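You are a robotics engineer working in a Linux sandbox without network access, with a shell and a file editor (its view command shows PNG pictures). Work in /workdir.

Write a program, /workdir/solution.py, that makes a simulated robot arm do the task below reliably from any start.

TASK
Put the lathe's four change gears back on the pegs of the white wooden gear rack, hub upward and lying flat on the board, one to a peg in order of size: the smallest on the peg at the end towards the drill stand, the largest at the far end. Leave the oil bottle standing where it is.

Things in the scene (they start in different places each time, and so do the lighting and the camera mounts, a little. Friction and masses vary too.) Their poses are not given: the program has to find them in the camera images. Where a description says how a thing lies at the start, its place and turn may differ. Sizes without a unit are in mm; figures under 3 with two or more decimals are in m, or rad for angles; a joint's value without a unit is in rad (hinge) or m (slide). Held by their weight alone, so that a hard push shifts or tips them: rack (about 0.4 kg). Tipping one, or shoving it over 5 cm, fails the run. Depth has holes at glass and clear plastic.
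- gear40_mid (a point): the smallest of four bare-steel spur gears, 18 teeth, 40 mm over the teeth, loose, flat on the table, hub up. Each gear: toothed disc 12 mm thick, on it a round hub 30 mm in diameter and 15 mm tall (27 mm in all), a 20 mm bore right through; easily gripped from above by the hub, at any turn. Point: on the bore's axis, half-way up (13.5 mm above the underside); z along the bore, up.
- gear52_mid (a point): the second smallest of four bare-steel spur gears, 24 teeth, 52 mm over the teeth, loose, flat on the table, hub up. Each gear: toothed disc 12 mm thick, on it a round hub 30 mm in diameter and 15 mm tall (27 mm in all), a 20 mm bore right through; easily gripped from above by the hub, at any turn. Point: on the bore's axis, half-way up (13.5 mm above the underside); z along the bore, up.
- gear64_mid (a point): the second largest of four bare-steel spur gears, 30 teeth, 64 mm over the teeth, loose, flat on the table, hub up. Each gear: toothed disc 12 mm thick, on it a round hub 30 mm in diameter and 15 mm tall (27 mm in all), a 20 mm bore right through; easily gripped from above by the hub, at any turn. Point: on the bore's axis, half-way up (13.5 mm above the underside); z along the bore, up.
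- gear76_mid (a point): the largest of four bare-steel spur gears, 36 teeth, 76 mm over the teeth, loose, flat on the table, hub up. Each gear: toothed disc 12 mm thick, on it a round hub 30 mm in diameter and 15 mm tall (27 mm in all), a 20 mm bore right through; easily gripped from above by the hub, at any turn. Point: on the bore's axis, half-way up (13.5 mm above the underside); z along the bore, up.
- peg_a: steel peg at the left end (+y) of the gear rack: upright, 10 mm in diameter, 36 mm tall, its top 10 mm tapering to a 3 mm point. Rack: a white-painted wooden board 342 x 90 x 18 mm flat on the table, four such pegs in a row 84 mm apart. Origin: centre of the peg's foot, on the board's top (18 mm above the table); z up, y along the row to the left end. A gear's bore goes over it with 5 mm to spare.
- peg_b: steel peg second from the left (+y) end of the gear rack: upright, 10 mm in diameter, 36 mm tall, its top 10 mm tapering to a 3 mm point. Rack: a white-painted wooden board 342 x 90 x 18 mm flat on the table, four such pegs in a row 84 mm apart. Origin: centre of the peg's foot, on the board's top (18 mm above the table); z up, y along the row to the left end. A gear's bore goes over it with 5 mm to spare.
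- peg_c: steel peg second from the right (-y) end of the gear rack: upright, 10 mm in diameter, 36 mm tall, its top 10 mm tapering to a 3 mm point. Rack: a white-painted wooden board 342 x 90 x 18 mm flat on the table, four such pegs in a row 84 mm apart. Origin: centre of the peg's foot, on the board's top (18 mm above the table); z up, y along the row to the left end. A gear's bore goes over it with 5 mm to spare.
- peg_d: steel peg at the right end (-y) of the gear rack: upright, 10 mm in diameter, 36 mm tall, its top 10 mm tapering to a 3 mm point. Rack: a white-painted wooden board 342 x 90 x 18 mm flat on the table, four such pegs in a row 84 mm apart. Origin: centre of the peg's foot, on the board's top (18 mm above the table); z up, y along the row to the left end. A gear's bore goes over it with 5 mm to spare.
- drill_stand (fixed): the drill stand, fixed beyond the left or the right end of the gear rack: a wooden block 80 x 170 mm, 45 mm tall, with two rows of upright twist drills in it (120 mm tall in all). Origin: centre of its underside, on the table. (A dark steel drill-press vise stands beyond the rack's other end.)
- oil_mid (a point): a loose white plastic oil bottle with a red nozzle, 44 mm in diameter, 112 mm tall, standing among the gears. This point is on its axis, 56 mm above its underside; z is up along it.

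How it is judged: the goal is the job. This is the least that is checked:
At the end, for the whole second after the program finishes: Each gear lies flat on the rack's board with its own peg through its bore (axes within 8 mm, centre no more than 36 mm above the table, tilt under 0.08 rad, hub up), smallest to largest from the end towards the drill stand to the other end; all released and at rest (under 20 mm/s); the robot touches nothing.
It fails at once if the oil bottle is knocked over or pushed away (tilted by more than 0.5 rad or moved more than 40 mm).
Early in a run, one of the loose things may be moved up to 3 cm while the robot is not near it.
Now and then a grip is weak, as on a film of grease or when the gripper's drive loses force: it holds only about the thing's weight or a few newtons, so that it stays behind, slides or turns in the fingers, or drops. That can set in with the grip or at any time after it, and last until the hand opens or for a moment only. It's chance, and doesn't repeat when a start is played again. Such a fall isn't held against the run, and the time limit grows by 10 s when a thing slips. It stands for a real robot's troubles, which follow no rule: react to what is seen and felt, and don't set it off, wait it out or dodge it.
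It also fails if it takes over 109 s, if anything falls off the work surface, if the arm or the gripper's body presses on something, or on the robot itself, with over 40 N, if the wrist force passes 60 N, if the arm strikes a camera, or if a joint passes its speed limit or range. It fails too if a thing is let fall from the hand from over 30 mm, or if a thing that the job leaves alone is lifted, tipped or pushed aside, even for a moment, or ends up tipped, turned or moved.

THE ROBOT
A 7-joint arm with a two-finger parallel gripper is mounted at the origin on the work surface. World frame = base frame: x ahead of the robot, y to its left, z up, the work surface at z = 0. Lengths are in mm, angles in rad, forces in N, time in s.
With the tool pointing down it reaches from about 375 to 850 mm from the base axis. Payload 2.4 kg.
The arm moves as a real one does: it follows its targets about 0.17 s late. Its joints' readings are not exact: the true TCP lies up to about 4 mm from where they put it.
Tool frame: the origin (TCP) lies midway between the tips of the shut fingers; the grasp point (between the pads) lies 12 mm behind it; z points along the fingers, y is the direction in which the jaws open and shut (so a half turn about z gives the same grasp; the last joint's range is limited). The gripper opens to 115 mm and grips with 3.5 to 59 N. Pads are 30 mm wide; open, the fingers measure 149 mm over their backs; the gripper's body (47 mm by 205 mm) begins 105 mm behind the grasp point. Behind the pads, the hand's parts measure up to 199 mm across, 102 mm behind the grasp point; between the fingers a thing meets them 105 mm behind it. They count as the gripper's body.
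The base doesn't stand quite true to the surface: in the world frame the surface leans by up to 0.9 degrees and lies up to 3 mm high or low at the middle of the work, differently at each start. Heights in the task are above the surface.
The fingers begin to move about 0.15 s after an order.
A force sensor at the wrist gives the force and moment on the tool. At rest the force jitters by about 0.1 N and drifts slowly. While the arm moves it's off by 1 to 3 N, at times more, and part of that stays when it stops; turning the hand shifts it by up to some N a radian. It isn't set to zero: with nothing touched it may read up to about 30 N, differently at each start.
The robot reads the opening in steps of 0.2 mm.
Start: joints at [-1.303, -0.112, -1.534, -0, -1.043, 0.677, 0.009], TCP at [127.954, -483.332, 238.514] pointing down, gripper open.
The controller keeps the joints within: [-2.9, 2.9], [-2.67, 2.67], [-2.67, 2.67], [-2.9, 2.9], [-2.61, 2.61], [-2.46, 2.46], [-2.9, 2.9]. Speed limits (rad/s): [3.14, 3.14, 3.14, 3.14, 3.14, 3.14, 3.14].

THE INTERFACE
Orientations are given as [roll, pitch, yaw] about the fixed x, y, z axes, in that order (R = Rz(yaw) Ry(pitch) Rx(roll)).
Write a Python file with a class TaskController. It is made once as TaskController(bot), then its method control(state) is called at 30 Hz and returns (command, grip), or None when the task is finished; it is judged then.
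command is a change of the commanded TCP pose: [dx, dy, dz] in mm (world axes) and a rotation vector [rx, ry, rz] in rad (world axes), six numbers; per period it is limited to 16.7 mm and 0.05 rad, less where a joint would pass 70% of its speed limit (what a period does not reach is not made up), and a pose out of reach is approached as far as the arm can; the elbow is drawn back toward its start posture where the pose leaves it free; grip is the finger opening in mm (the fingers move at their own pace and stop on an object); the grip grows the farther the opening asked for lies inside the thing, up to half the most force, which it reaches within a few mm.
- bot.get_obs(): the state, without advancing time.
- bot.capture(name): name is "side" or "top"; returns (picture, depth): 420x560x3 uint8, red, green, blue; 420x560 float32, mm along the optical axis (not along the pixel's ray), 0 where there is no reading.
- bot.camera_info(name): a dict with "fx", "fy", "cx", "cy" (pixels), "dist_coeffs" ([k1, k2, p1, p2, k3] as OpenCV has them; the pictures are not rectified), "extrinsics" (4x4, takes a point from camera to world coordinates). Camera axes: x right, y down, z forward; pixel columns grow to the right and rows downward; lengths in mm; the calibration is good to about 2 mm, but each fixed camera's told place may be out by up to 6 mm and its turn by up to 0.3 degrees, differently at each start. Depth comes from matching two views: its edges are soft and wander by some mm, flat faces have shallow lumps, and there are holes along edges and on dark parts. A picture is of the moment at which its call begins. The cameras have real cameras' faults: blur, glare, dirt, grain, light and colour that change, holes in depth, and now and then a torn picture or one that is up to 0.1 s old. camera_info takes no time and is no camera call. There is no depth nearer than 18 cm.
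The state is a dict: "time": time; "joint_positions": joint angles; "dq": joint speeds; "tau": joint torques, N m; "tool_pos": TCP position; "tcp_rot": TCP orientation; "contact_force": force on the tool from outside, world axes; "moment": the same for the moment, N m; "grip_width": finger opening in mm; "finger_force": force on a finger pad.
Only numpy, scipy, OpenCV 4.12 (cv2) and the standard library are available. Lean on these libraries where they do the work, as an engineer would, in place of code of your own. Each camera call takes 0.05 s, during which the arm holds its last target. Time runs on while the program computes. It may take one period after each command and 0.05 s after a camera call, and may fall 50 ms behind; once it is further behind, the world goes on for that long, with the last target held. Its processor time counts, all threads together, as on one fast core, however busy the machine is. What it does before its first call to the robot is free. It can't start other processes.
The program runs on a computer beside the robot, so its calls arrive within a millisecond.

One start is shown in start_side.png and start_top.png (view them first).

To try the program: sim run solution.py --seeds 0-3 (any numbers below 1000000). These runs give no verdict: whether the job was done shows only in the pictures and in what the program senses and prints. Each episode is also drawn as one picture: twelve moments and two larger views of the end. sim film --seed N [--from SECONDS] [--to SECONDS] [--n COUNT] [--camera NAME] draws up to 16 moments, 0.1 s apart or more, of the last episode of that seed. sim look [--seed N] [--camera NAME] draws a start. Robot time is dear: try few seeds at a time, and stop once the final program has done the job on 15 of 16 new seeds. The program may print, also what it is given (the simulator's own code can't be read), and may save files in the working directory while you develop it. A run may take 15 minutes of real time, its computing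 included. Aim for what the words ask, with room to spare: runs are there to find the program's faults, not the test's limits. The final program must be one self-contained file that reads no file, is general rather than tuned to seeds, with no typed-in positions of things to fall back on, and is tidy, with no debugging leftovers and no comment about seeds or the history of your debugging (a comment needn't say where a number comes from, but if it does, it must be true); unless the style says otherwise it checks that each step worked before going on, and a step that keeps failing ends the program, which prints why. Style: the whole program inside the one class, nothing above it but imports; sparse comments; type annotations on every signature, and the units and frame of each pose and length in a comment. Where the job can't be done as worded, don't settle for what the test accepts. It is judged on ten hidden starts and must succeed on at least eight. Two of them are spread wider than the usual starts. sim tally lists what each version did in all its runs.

View /workdir/start_side.png

View /workdir/start_top.png

```bash
cd /workdir; ls -la; sim --help; sim run --help; nproc; python3 -c "import cv2,scipy,numpy;print(cv2.__version__,scipy.__version__,numpy.__version__)"; python3 -c "import matplotlib"
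```

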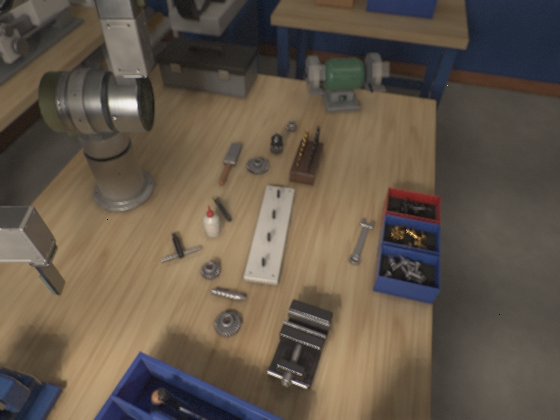

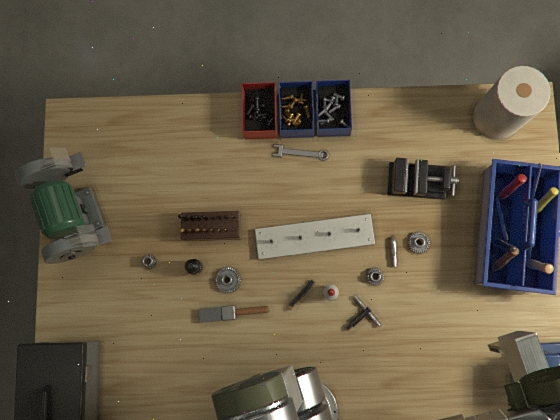

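```text
total 632
drwxr-xr-x  3 agent agent   4096 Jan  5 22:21 .
drwxr-xr-x 23 root  root    4096 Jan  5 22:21 ..
drwxr-xr-x  2 agent agent   4096 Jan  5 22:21 pics
-rw-r--r--  1 agent agent 293249 Jan  1  1970 start_side.png
-rw-r--r--  1 agent agent 336228 Jan  1  1970 start_top.png
usage: sim [-h] {run,look,film,tally} ...

positional arguments:
  {run,look,film,tally}

options:
  -h, --help            show this help message and exit
usage: sim run [-h] [--seeds SEEDS] [--film] program

positional arguments:
  program

options:
  -h, --help     show this help message and exit
  --seeds SEEDS
  --film
4
4.12.0 1.16.1 2.3.5
Traceback (most recent call last):
  File "<string>", line 1, in <module>
    import matplotlib
ModuleNotFoundError: No module named 'matplotlib'
```

```bash
cd /workdir; mkdir -p data; cat > grab.py <<'E'
import numpy as np, pickle, os
class TaskController:
    def __init__(s,bot):
        s.bot=bot
    def control(s,st):
        d={'st':st}
        for n in('top','side'):
            d[n]=[s.bot.capture(n) for _ in range(6)]
            d[n+'_i']=s.bot.camera_info(n)
        k=len([f for f in os.listdir('/workdir/data') if f.startswith('s')])
        pickle.dump(d,open(f'/workdir/data/s{k}.pkl','wb'))
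        if k==0: print(st,d['top_i'],d['side_i'])
        print(k)
        return None
E
sim run grab.py --seeds 0; sim look --help; sim film --help; ls data pics; sim tally
```

```text
seed 0: ran (1.9 s)
  peaks (forces smoothed over 0.04 s; joint_speed as a share of its limit): {'wrist_N': 0.08, 'joint_speed': 0.0}
  printed:
    {'time': 0.0, 'joint_positions': array([-1.30315729e+00, -1.06451757e-01, -1.53371624e+00,  3.79098937e-05,
           -1.04570799e+00,  6.76842210e-01,  8.81813927e-03]), 'dq': array([-0.0020829 , -0.00045275, -0.00090516,  0.0003537 ,  0.00251318,
            0.00360582,  0.00035447]), 'tau': array([-1.72553586e-01, -3.35316586e+01,  4.84387339e+01, -4.12928857e+00,
            2.87481943e+00,  6.51616047e-02,  2.88596113e-02]), 'tool_pos': array([ 127.52016134, -481.60112009,  235.50241658]), 'tcp_rot': array([-3.14155767, -0.00822203,  1.82962265]), 'contact_force': array([  3.8185226 ,   7.30706274, -12.2372796 ]), 'moment': array([ 0.24089499, -0.25164031, -0.07648712]), 'finger_force': 0.0, 'grip_width': 115.27499999999999} {'fx': 529.4333333333334, 'fy': 529.4333333333334, 'cx': 294.20000000000005, 'cy': 221.98333333333332, 'dist_coeffs': array([-0.0024,  0.    ,  0.    ,  0.    ,  0.    ]), 'extrinsics': array([[-7.32804865e-03, -9.90618332e-01,  1.36461060e-01,
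             3.27389053e+02],
           [-9.99946689e-01,  8.25203857e-03,  6.20662553e-03,
            -2.60134612e+01],
           [-7.27447896e-03, -1.36408303e-01, -9.90625992e-01,
             1.52069994e+03],
           [ 0.00000000e+00,  0.00000000e+00,  0.00000000e+00,
             1.00000000e+00]])} {'fx': 405.74333333333334, 'fy': 405.88916666666665, 'cx': 281.18, 'cy': 209.58166666666665, 'dist_coeffs': array([ 8.700e-03, -5.664e-02, -3.500e-04,  8.000e-05,  3.764e-02]), 'extrinsics': array([[ 9.67403958e-01,  1.89173035e-01, -1.68354223e-01,
             7.19306406e+02],
           [ 2.53115312e-01, -7.01608112e-01,  6.66092108e-01,
            -7.71197995e+02],
           [ 7.88797662e-03, -6.86993173e-01, -7.26621056e-01,
             8.91088217e+02],
           [ 0.00000000e+00,  0.00000000e+00,  0.00000000e+00,
             1.00000000e+00]])}
    0
1 run
usage: sim look [-h] [--seed SEED] [--camera CAMERA]

options:
  -h, --help       show this help message and exit
  --seed SEED
  --camera CAMERA
usage: sim film [-h] [--seed SEED] [--from START] [--to STOP] [--n N]
                [--camera CAMERA]

options:
  -h, --help       show this help message and exit
  --seed SEED
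  --from START
  --to STOP
  --n N
  --camera CAMERA
data:
s0.pkl

pics:
version 1, grab.py: 1 runs, on seeds 0; peak wrist force 0 N, highest fall 0 mm, largest shift of a thing to be left alone 0 mm
The program as it stands hasn't run.
```

```bash
cd /workdir; ls data; sim run grab.py --seeds 1-9 | grep -v peaks; ls data pics
```

```text
s0.pkl
seed 1: ran (1.9 s)
  printed:
    2
seed 2: ran (1.9 s)
  printed:
    4
seed 3: ran (1.9 s)
  printed:
    1
seed 4: ran (1.9 s)
  printed:
    3
seed 5: ran (1.9 s)
  printed:
    5
seed 6: ran (1.9 s)
  printed:
    7
seed 7: ran (1.9 s)
  printed:
    8
seed 8: ran (1.9 s)
  printed:
    6
seed 9: ran (1.9 s)
  printed:
    9
9 run
data:
s0.pkl
s1.pkl
s2.pkl
s3.pkl
s4.pkl
s5.pkl
s6.pkl
s7.pkl
s8.pkl
s9.pkl

pics:
```

```bash
cd /workdir/data; for p in 0:0 2:1 4:2 1:3 3:4 5:5 7:6 8:7 6:8 9:9; do mv s${p%:*}.pkl seed${p#*:}.pkl; done; cd ..
cat > v.py <<'E'
import pickle,cv2,numpy as np
D=[pickle.load(open(f'data/seed{k}.pkl','rb')) for k in range(10)]
for n in('top','side'):
    im=[d[n][0][0] for d in D[1:10]]
    cv2.imwrite(f'pics/all_{n}.png',np.vstack([np.hstack(im[i*3:i*3+3]) for i in range(3)])[...,::-1])
for d in D: print(d['top_i']['extrinsics'][:3,3].round(),d['side_i']['extrinsics'][:3,3].round(),d['top_i']['fx'],d['top_i']['cx'])
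E
python3 v.py
```

View /workdir/pics/all_top.png

View /workdir/pics/all_side.png

```text
[ 327.  -26. 1521.] [ 719. -771.  891.] 529.4333333333334 294.20000000000005
[ 3.290e+02 -1.000e+00  1.542e+03] [ 730. -749.  907.] 529.4333333333334 294.20000000000005
[ 317.   -2. 1543.] [ 712. -755.  923.] 529.4333333333334 294.20000000000005
[ 311.   -9. 1540.] [ 685. -744.  893.] 529.4333333333334 294.20000000000005
[ 324.  -12. 1547.] [ 742. -774.  927.] 529.4333333333334 294.20000000000005
[ 320.  -11. 1529.] [ 702. -764.  904.] 529.4333333333334 294.20000000000005
[ 363.  -21. 1537.] [ 729. -766.  906.] 529.4333333333334 294.20000000000005
[ 296.  -31. 1523.] [ 694. -779.  909.] 529.4333333333334 294.20000000000005
[ 349.    8. 1536.] [ 739. -761.  933.] 529.4333333333334 294.20000000000005
[ 335.    5. 1545.] [ 741. -742.  919.] 529.4333333333334 294.20000000000005
```

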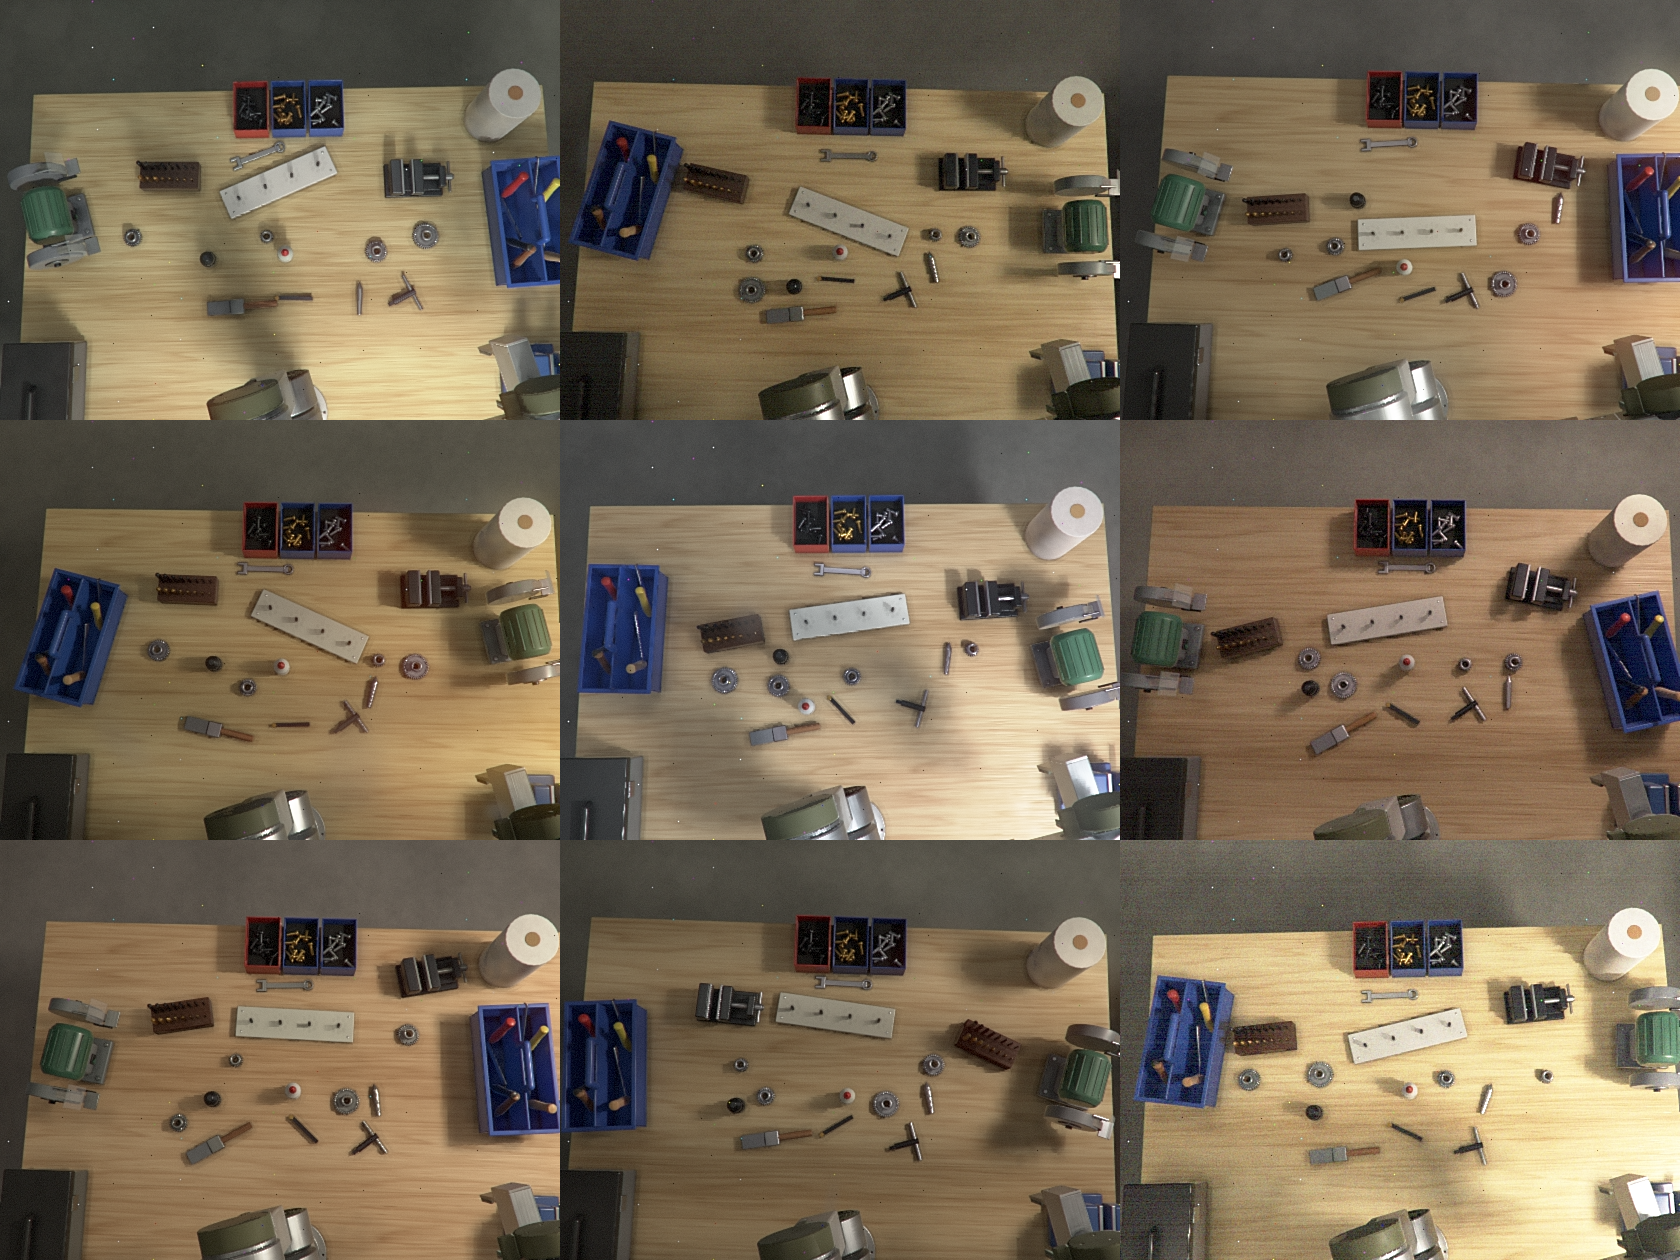

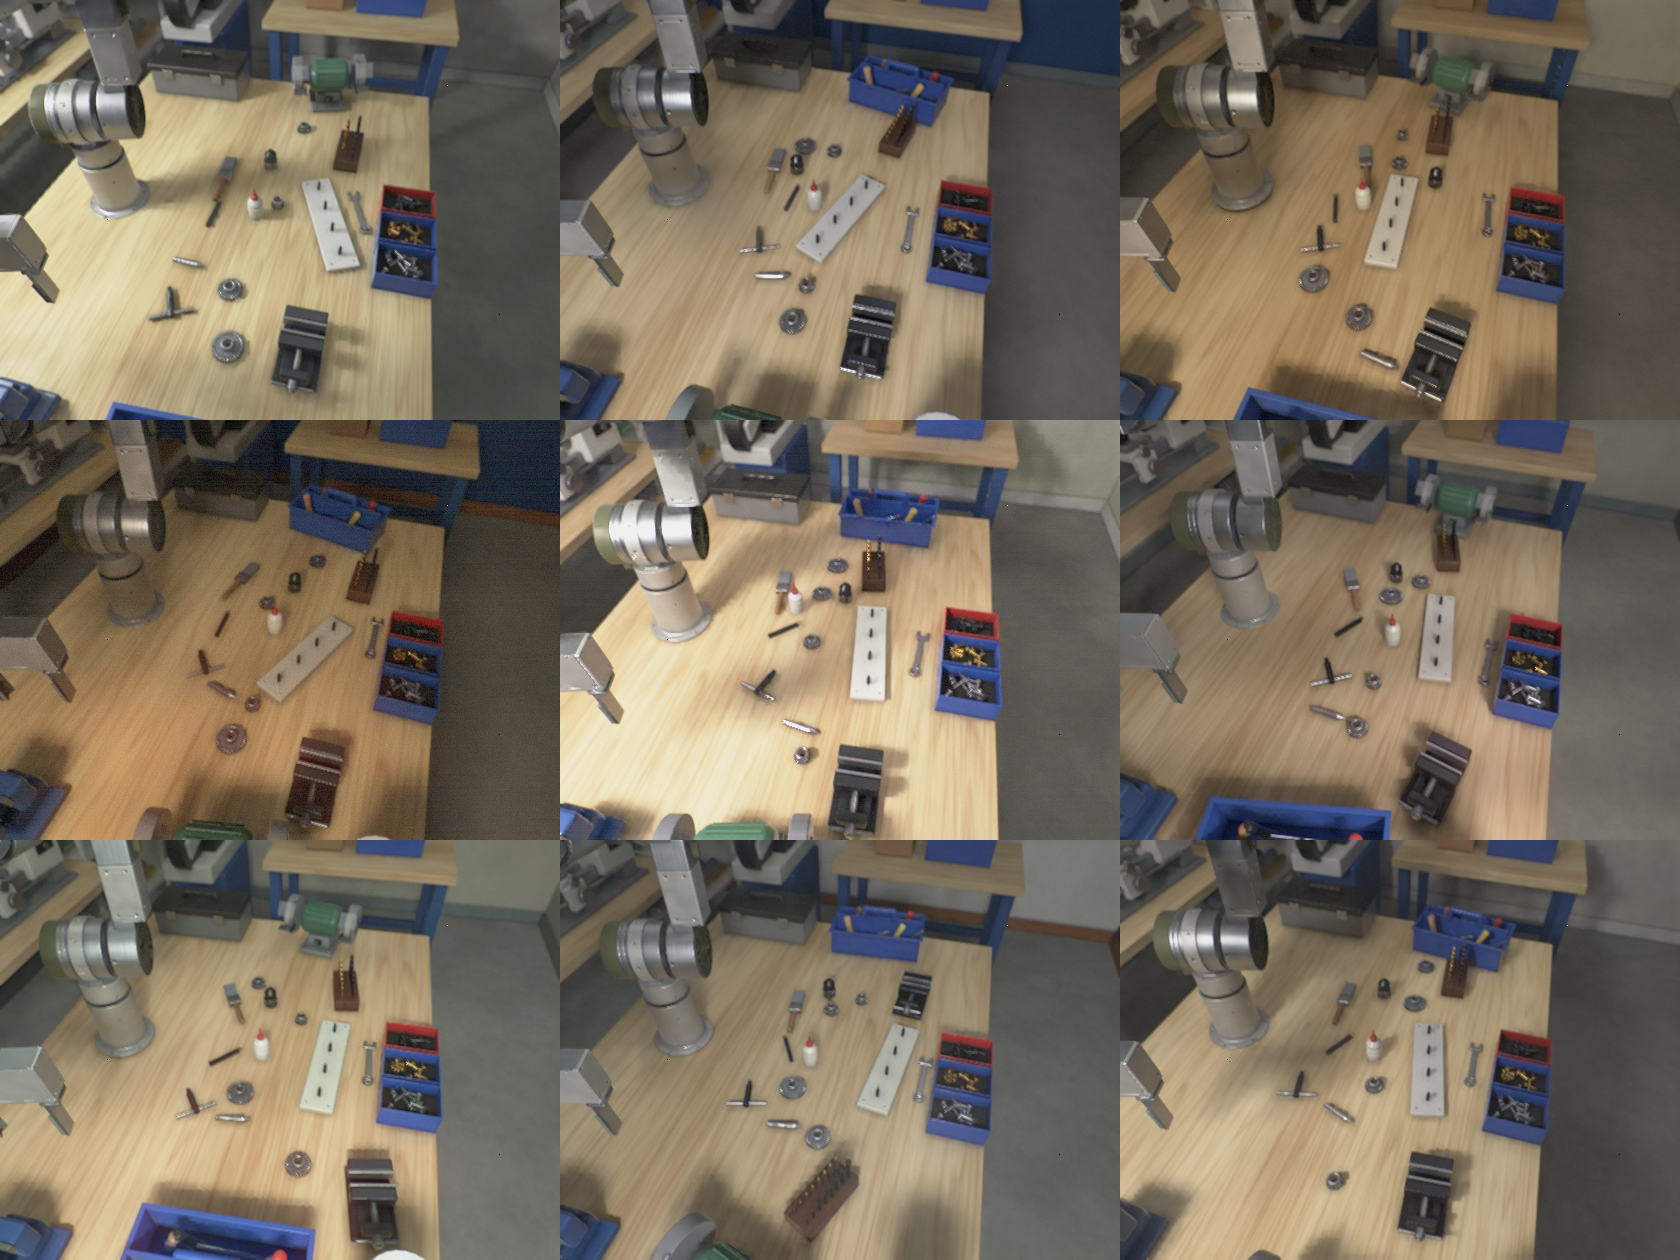

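```bash
cd /workdir; cat > u.py <<'E'
import pickle,cv2,numpy as np,warnings
warnings.simplefilter('ignore')
def load(k): return pickle.load(open(f'data/seed{k}.pkl','rb'))
def K(i): return np.array([[i['fx'],0,i['cx']],[0,i['fy'],i['cy']],[0,0,1]])
def cloud(dep,i):
    u,v=np.meshgrid(np.arange(560.),np.arange(420.))
    r=cv2.undistortPoints(np.stack([u,v],-1).reshape(-1,1,2),K(i),i['dist_coeffs']).reshape(420,560,2)
    r=np.dstack([r,np.ones((420,560))]);E=i['extrinsics']
    return (r*dep[...,None])@E[:3,:3].T+E[:3,3]
def plane(P):
    p=P.reshape(-1,3);p=p[np.isfinite(p[:,2])&(p[:,0]>250)&(p[:,0]<850)&(abs(p[:,1])<500)&(abs(p[:,2])<40)]
    A=np.c_[p[:,:2],np.ones(len(p))];m=np.ones(len(p),bool)
    for t in(10,6,4,3,3):
        c=np.linalg.lstsq(A[m],p[m,2],rcond=None)[0];m=abs(A@c-p[:,2])<t
    return c,np.std((A@c-p[:,2])[m]),m.mean()
def med(fr): return np.nanmedian([np.where(f[1]>0,f[1],np.nan) for f in fr],0)
E
cat > v.py <<'E'
from u import *
rows=[]
for k in range(10):
    d=load(k);row=[]
    for n in('top','side'):
        P=cloud(med(d[n]),d[n+'_i']);c,s,f=plane(P);print(k,n,(c[:2]*1000).round(1),round(c@[550,0,1],1),round(s,2),round(f,2), np.nanmedian(np.nanstd([np.where(f[1]>0,f[1],np.nan) for f in d[n]],0)))
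        h=P[...,2]-P[...,0]*c[0]-P[...,1]*c[1]-c[2]
        im=cv2.applyColorMap(np.clip((np.nan_to_num(h)+8)*5,0,255).astype(np.uint8),cv2.COLORMAP_TURBO);im[np.isnan(h)]=0
        rgb=np.mean([f[0] for f in d[n]],0).astype(np.uint8)[...,::-1]
        sl=np.s_[130:340,110:470] if n=='top' else np.s_[100:400,130:400]
        o=np.vstack([rgb[sl],im[sl]]) if n=='top' else np.hstack([rgb[sl],im[sl]])
        cv2.imwrite(f'pics/h_{n}{k}.png',cv2.resize(o,None,fx=3.5,fy=3.5,interpolation=cv2.INTER_CUBIC))
E
python3 v.py
```

View /workdir/pics/h_top4.png

View /workdir/pics/h_side4.png

View /workdir/pics/h_top8.png

```text
0 top [-2.8 10.7] 8.0 1.61 0.6 3.7881536
0 side [-5.5 11.2] 3.7 1.43 0.77 2.9783635
1 top [-15.7   4.1] 7.8 1.63 0.58 3.8886306
1 side [-15.6  -0.6] -1.5 1.4 0.73 2.9843578
2 top [ 7.4 10.5] 5.7 1.63 0.56 3.9437876
2 side [ 6.7 12.1] -2.7 1.45 0.72 2.9881065
3 top [12.6  0.6] 1.5 1.63 0.57 3.9095054
3 side [15.7 -0.1] -10.4 1.42 0.74 2.9155636
4 top [-11.2  -3.8] 1.0 1.62 0.58 4.005961
4 side [-12.1   0.4] 1.0 1.46 0.71 3.1231575
5 top [-1.7 13.8] 3.5 1.62 0.58 3.8664207
5 side [ 1.3 15.4] 5.1 1.44 0.74 3.0202842
6 top [-12.3  -2.2] 7.6 1.61 0.59 3.8849406
6 side [-7.8  1.4] -0.2 1.44 0.74 3.118381
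7 top [11.2 11.6] 5.7 1.61 0.6 3.8950853
7 side [ 7.  13.1] 0.4 1.45 0.71 3.0979085
8 top [-6.7 -2. ] 6.3 1.63 0.58 3.8588405
8 side [-6.8 -3.3] -3.2 1.44 0.74 3.15074
9 top [-10.5  -4.7] 1.7 1.63 0.56 3.9419413
9 side [-11.5  -1.7] -3.4 1.43 0.74 3.0556042
```

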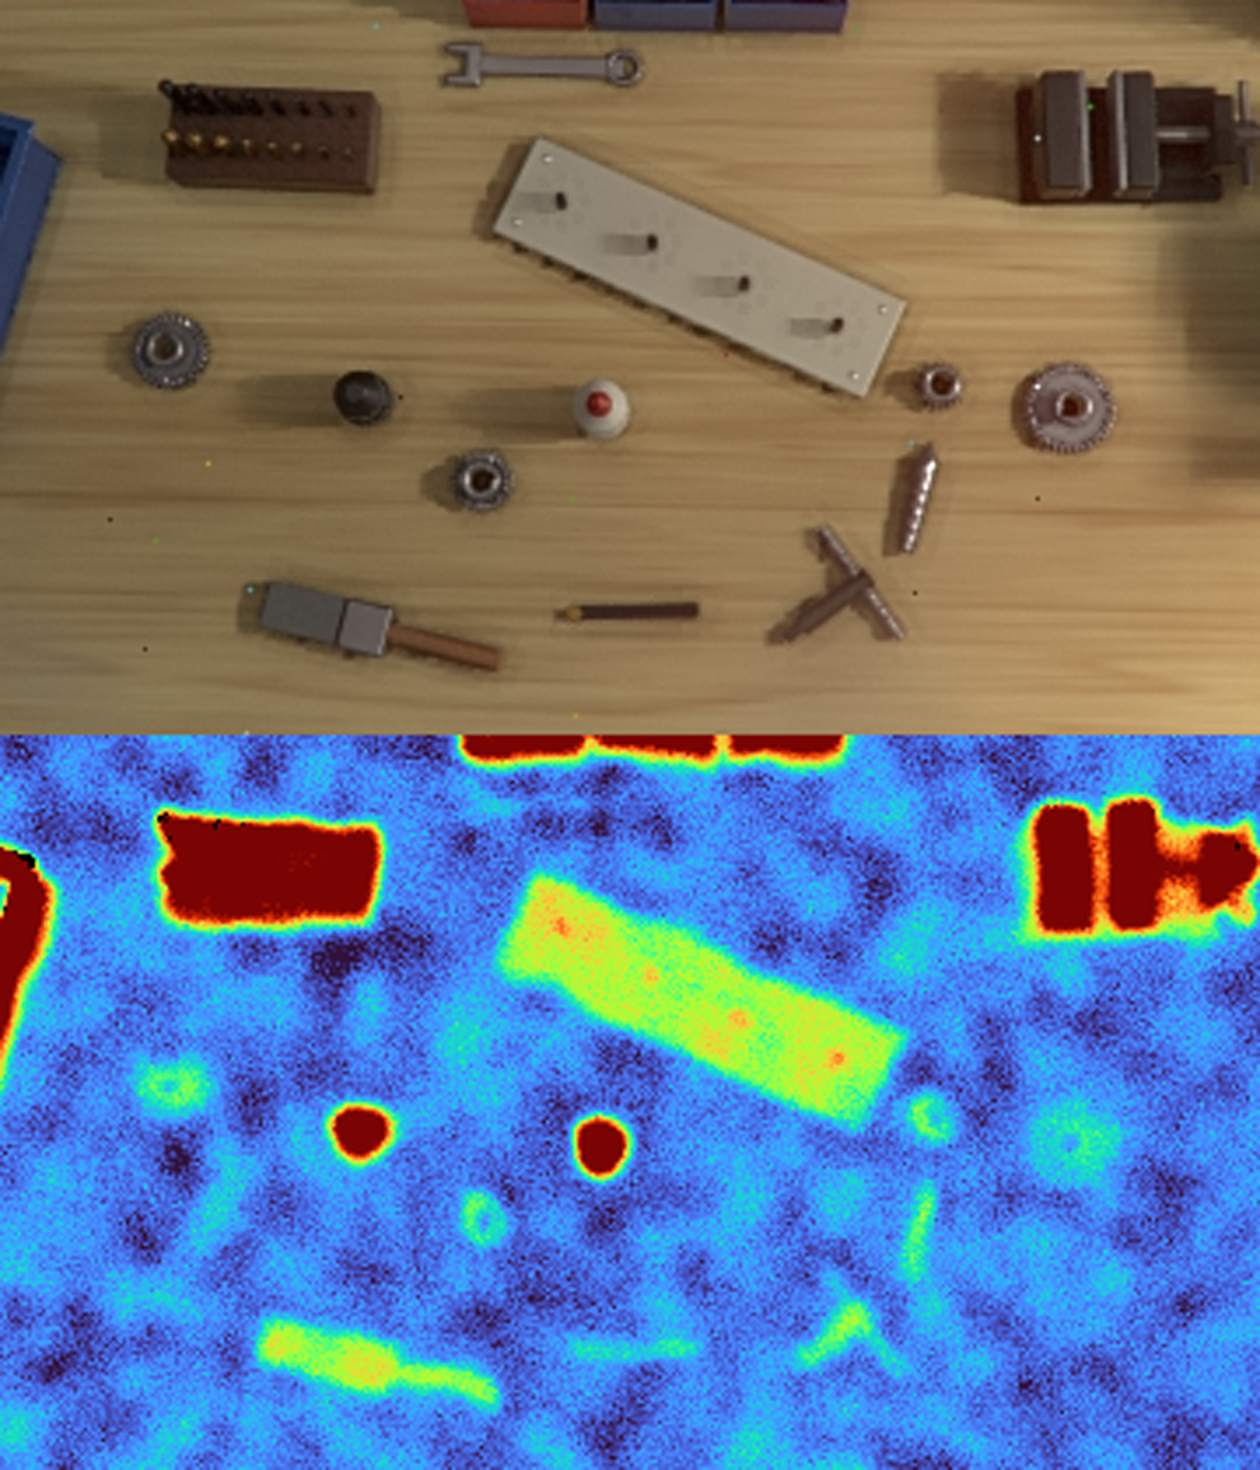

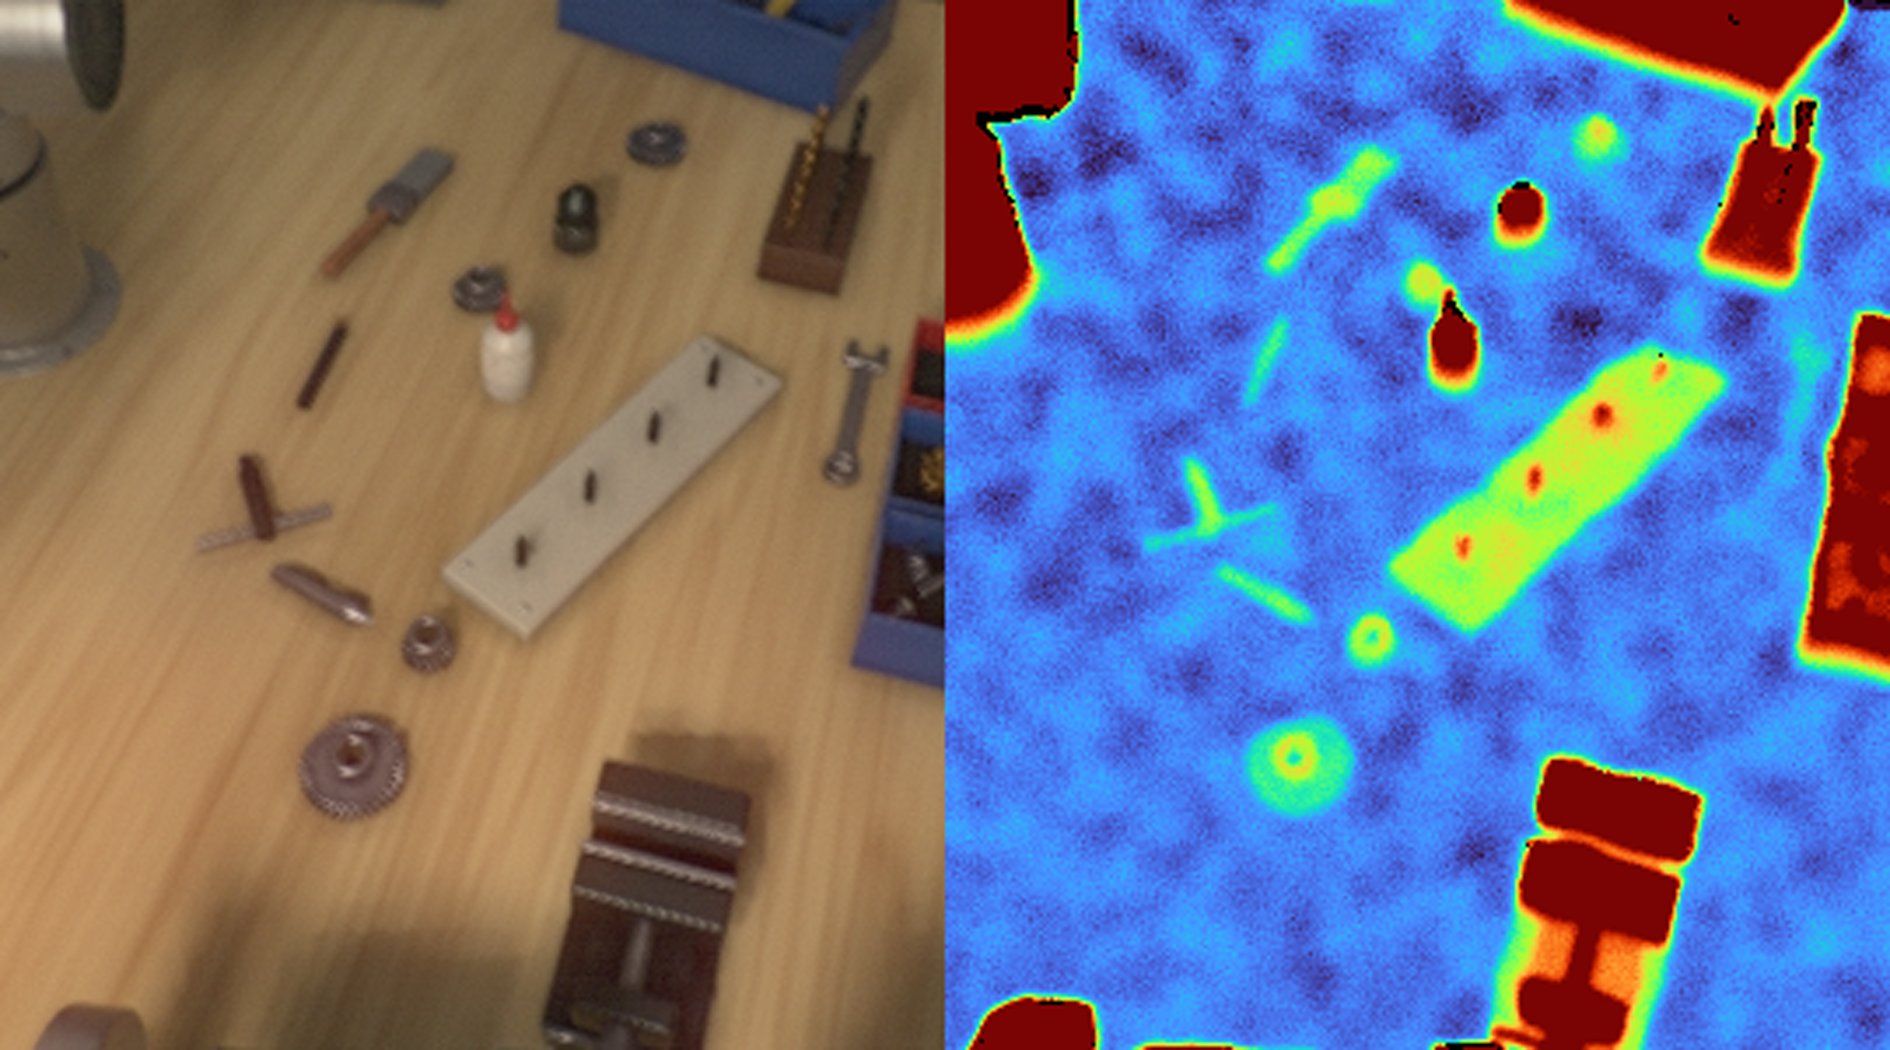

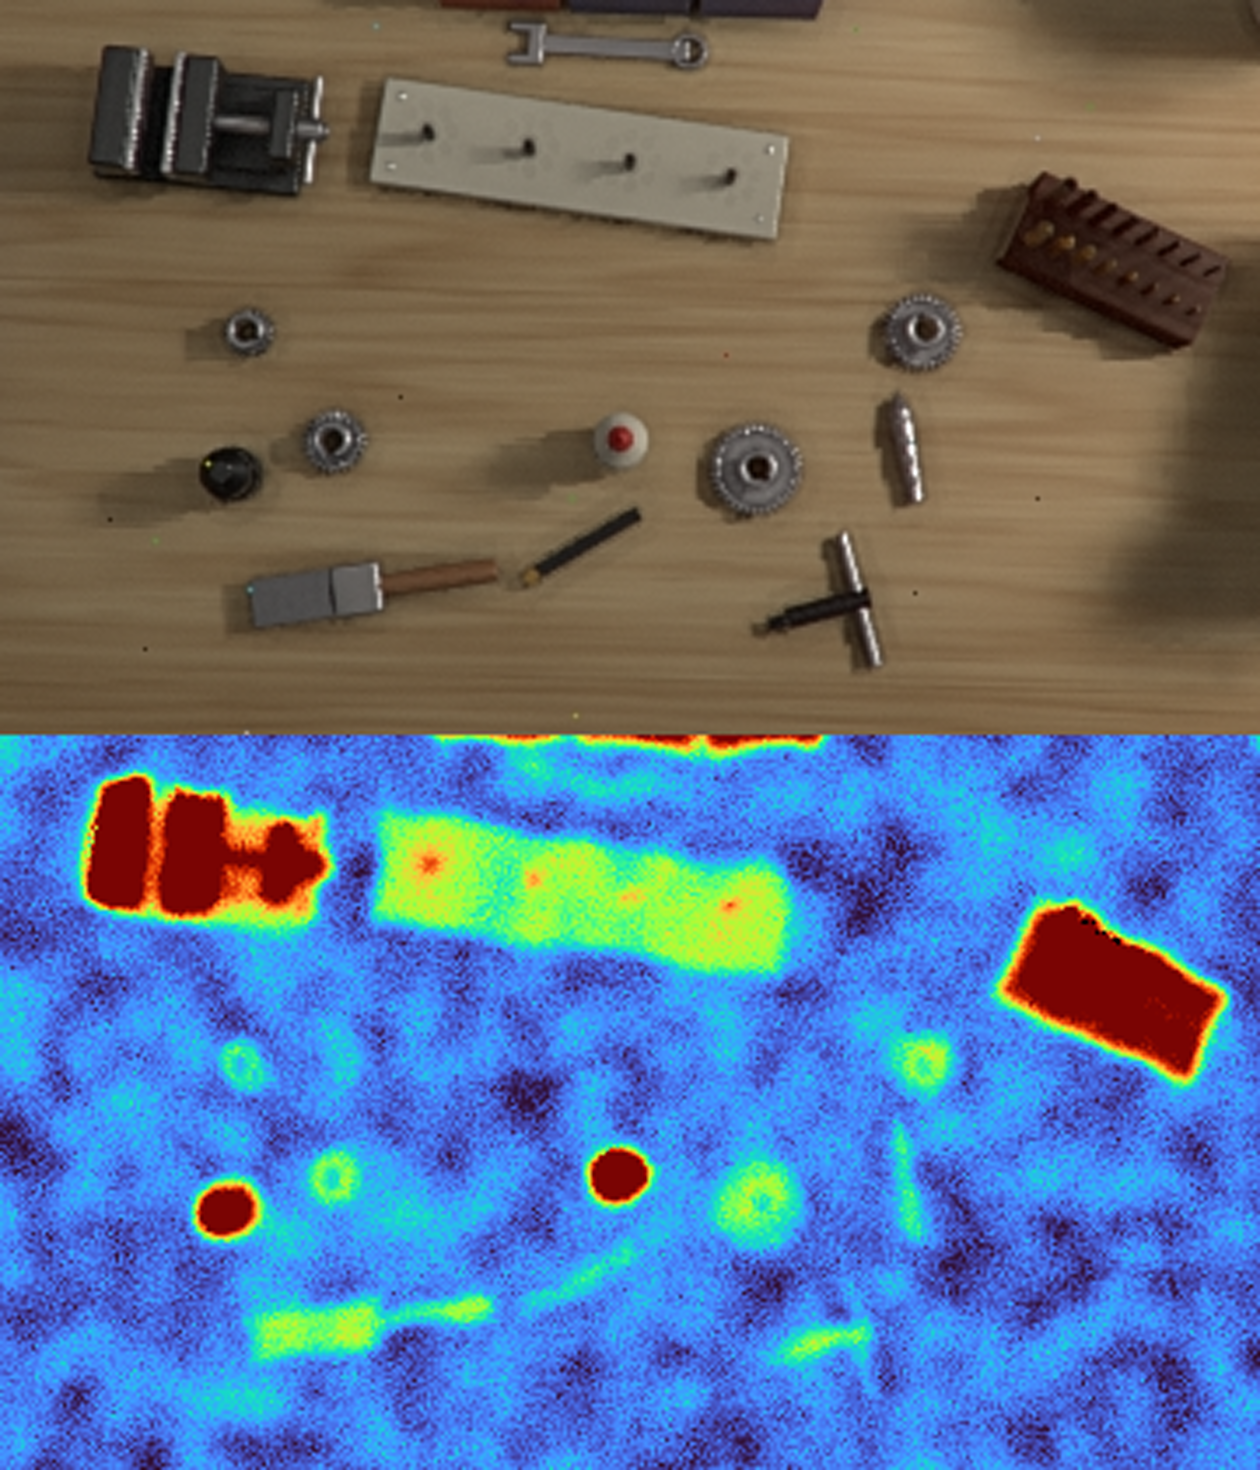

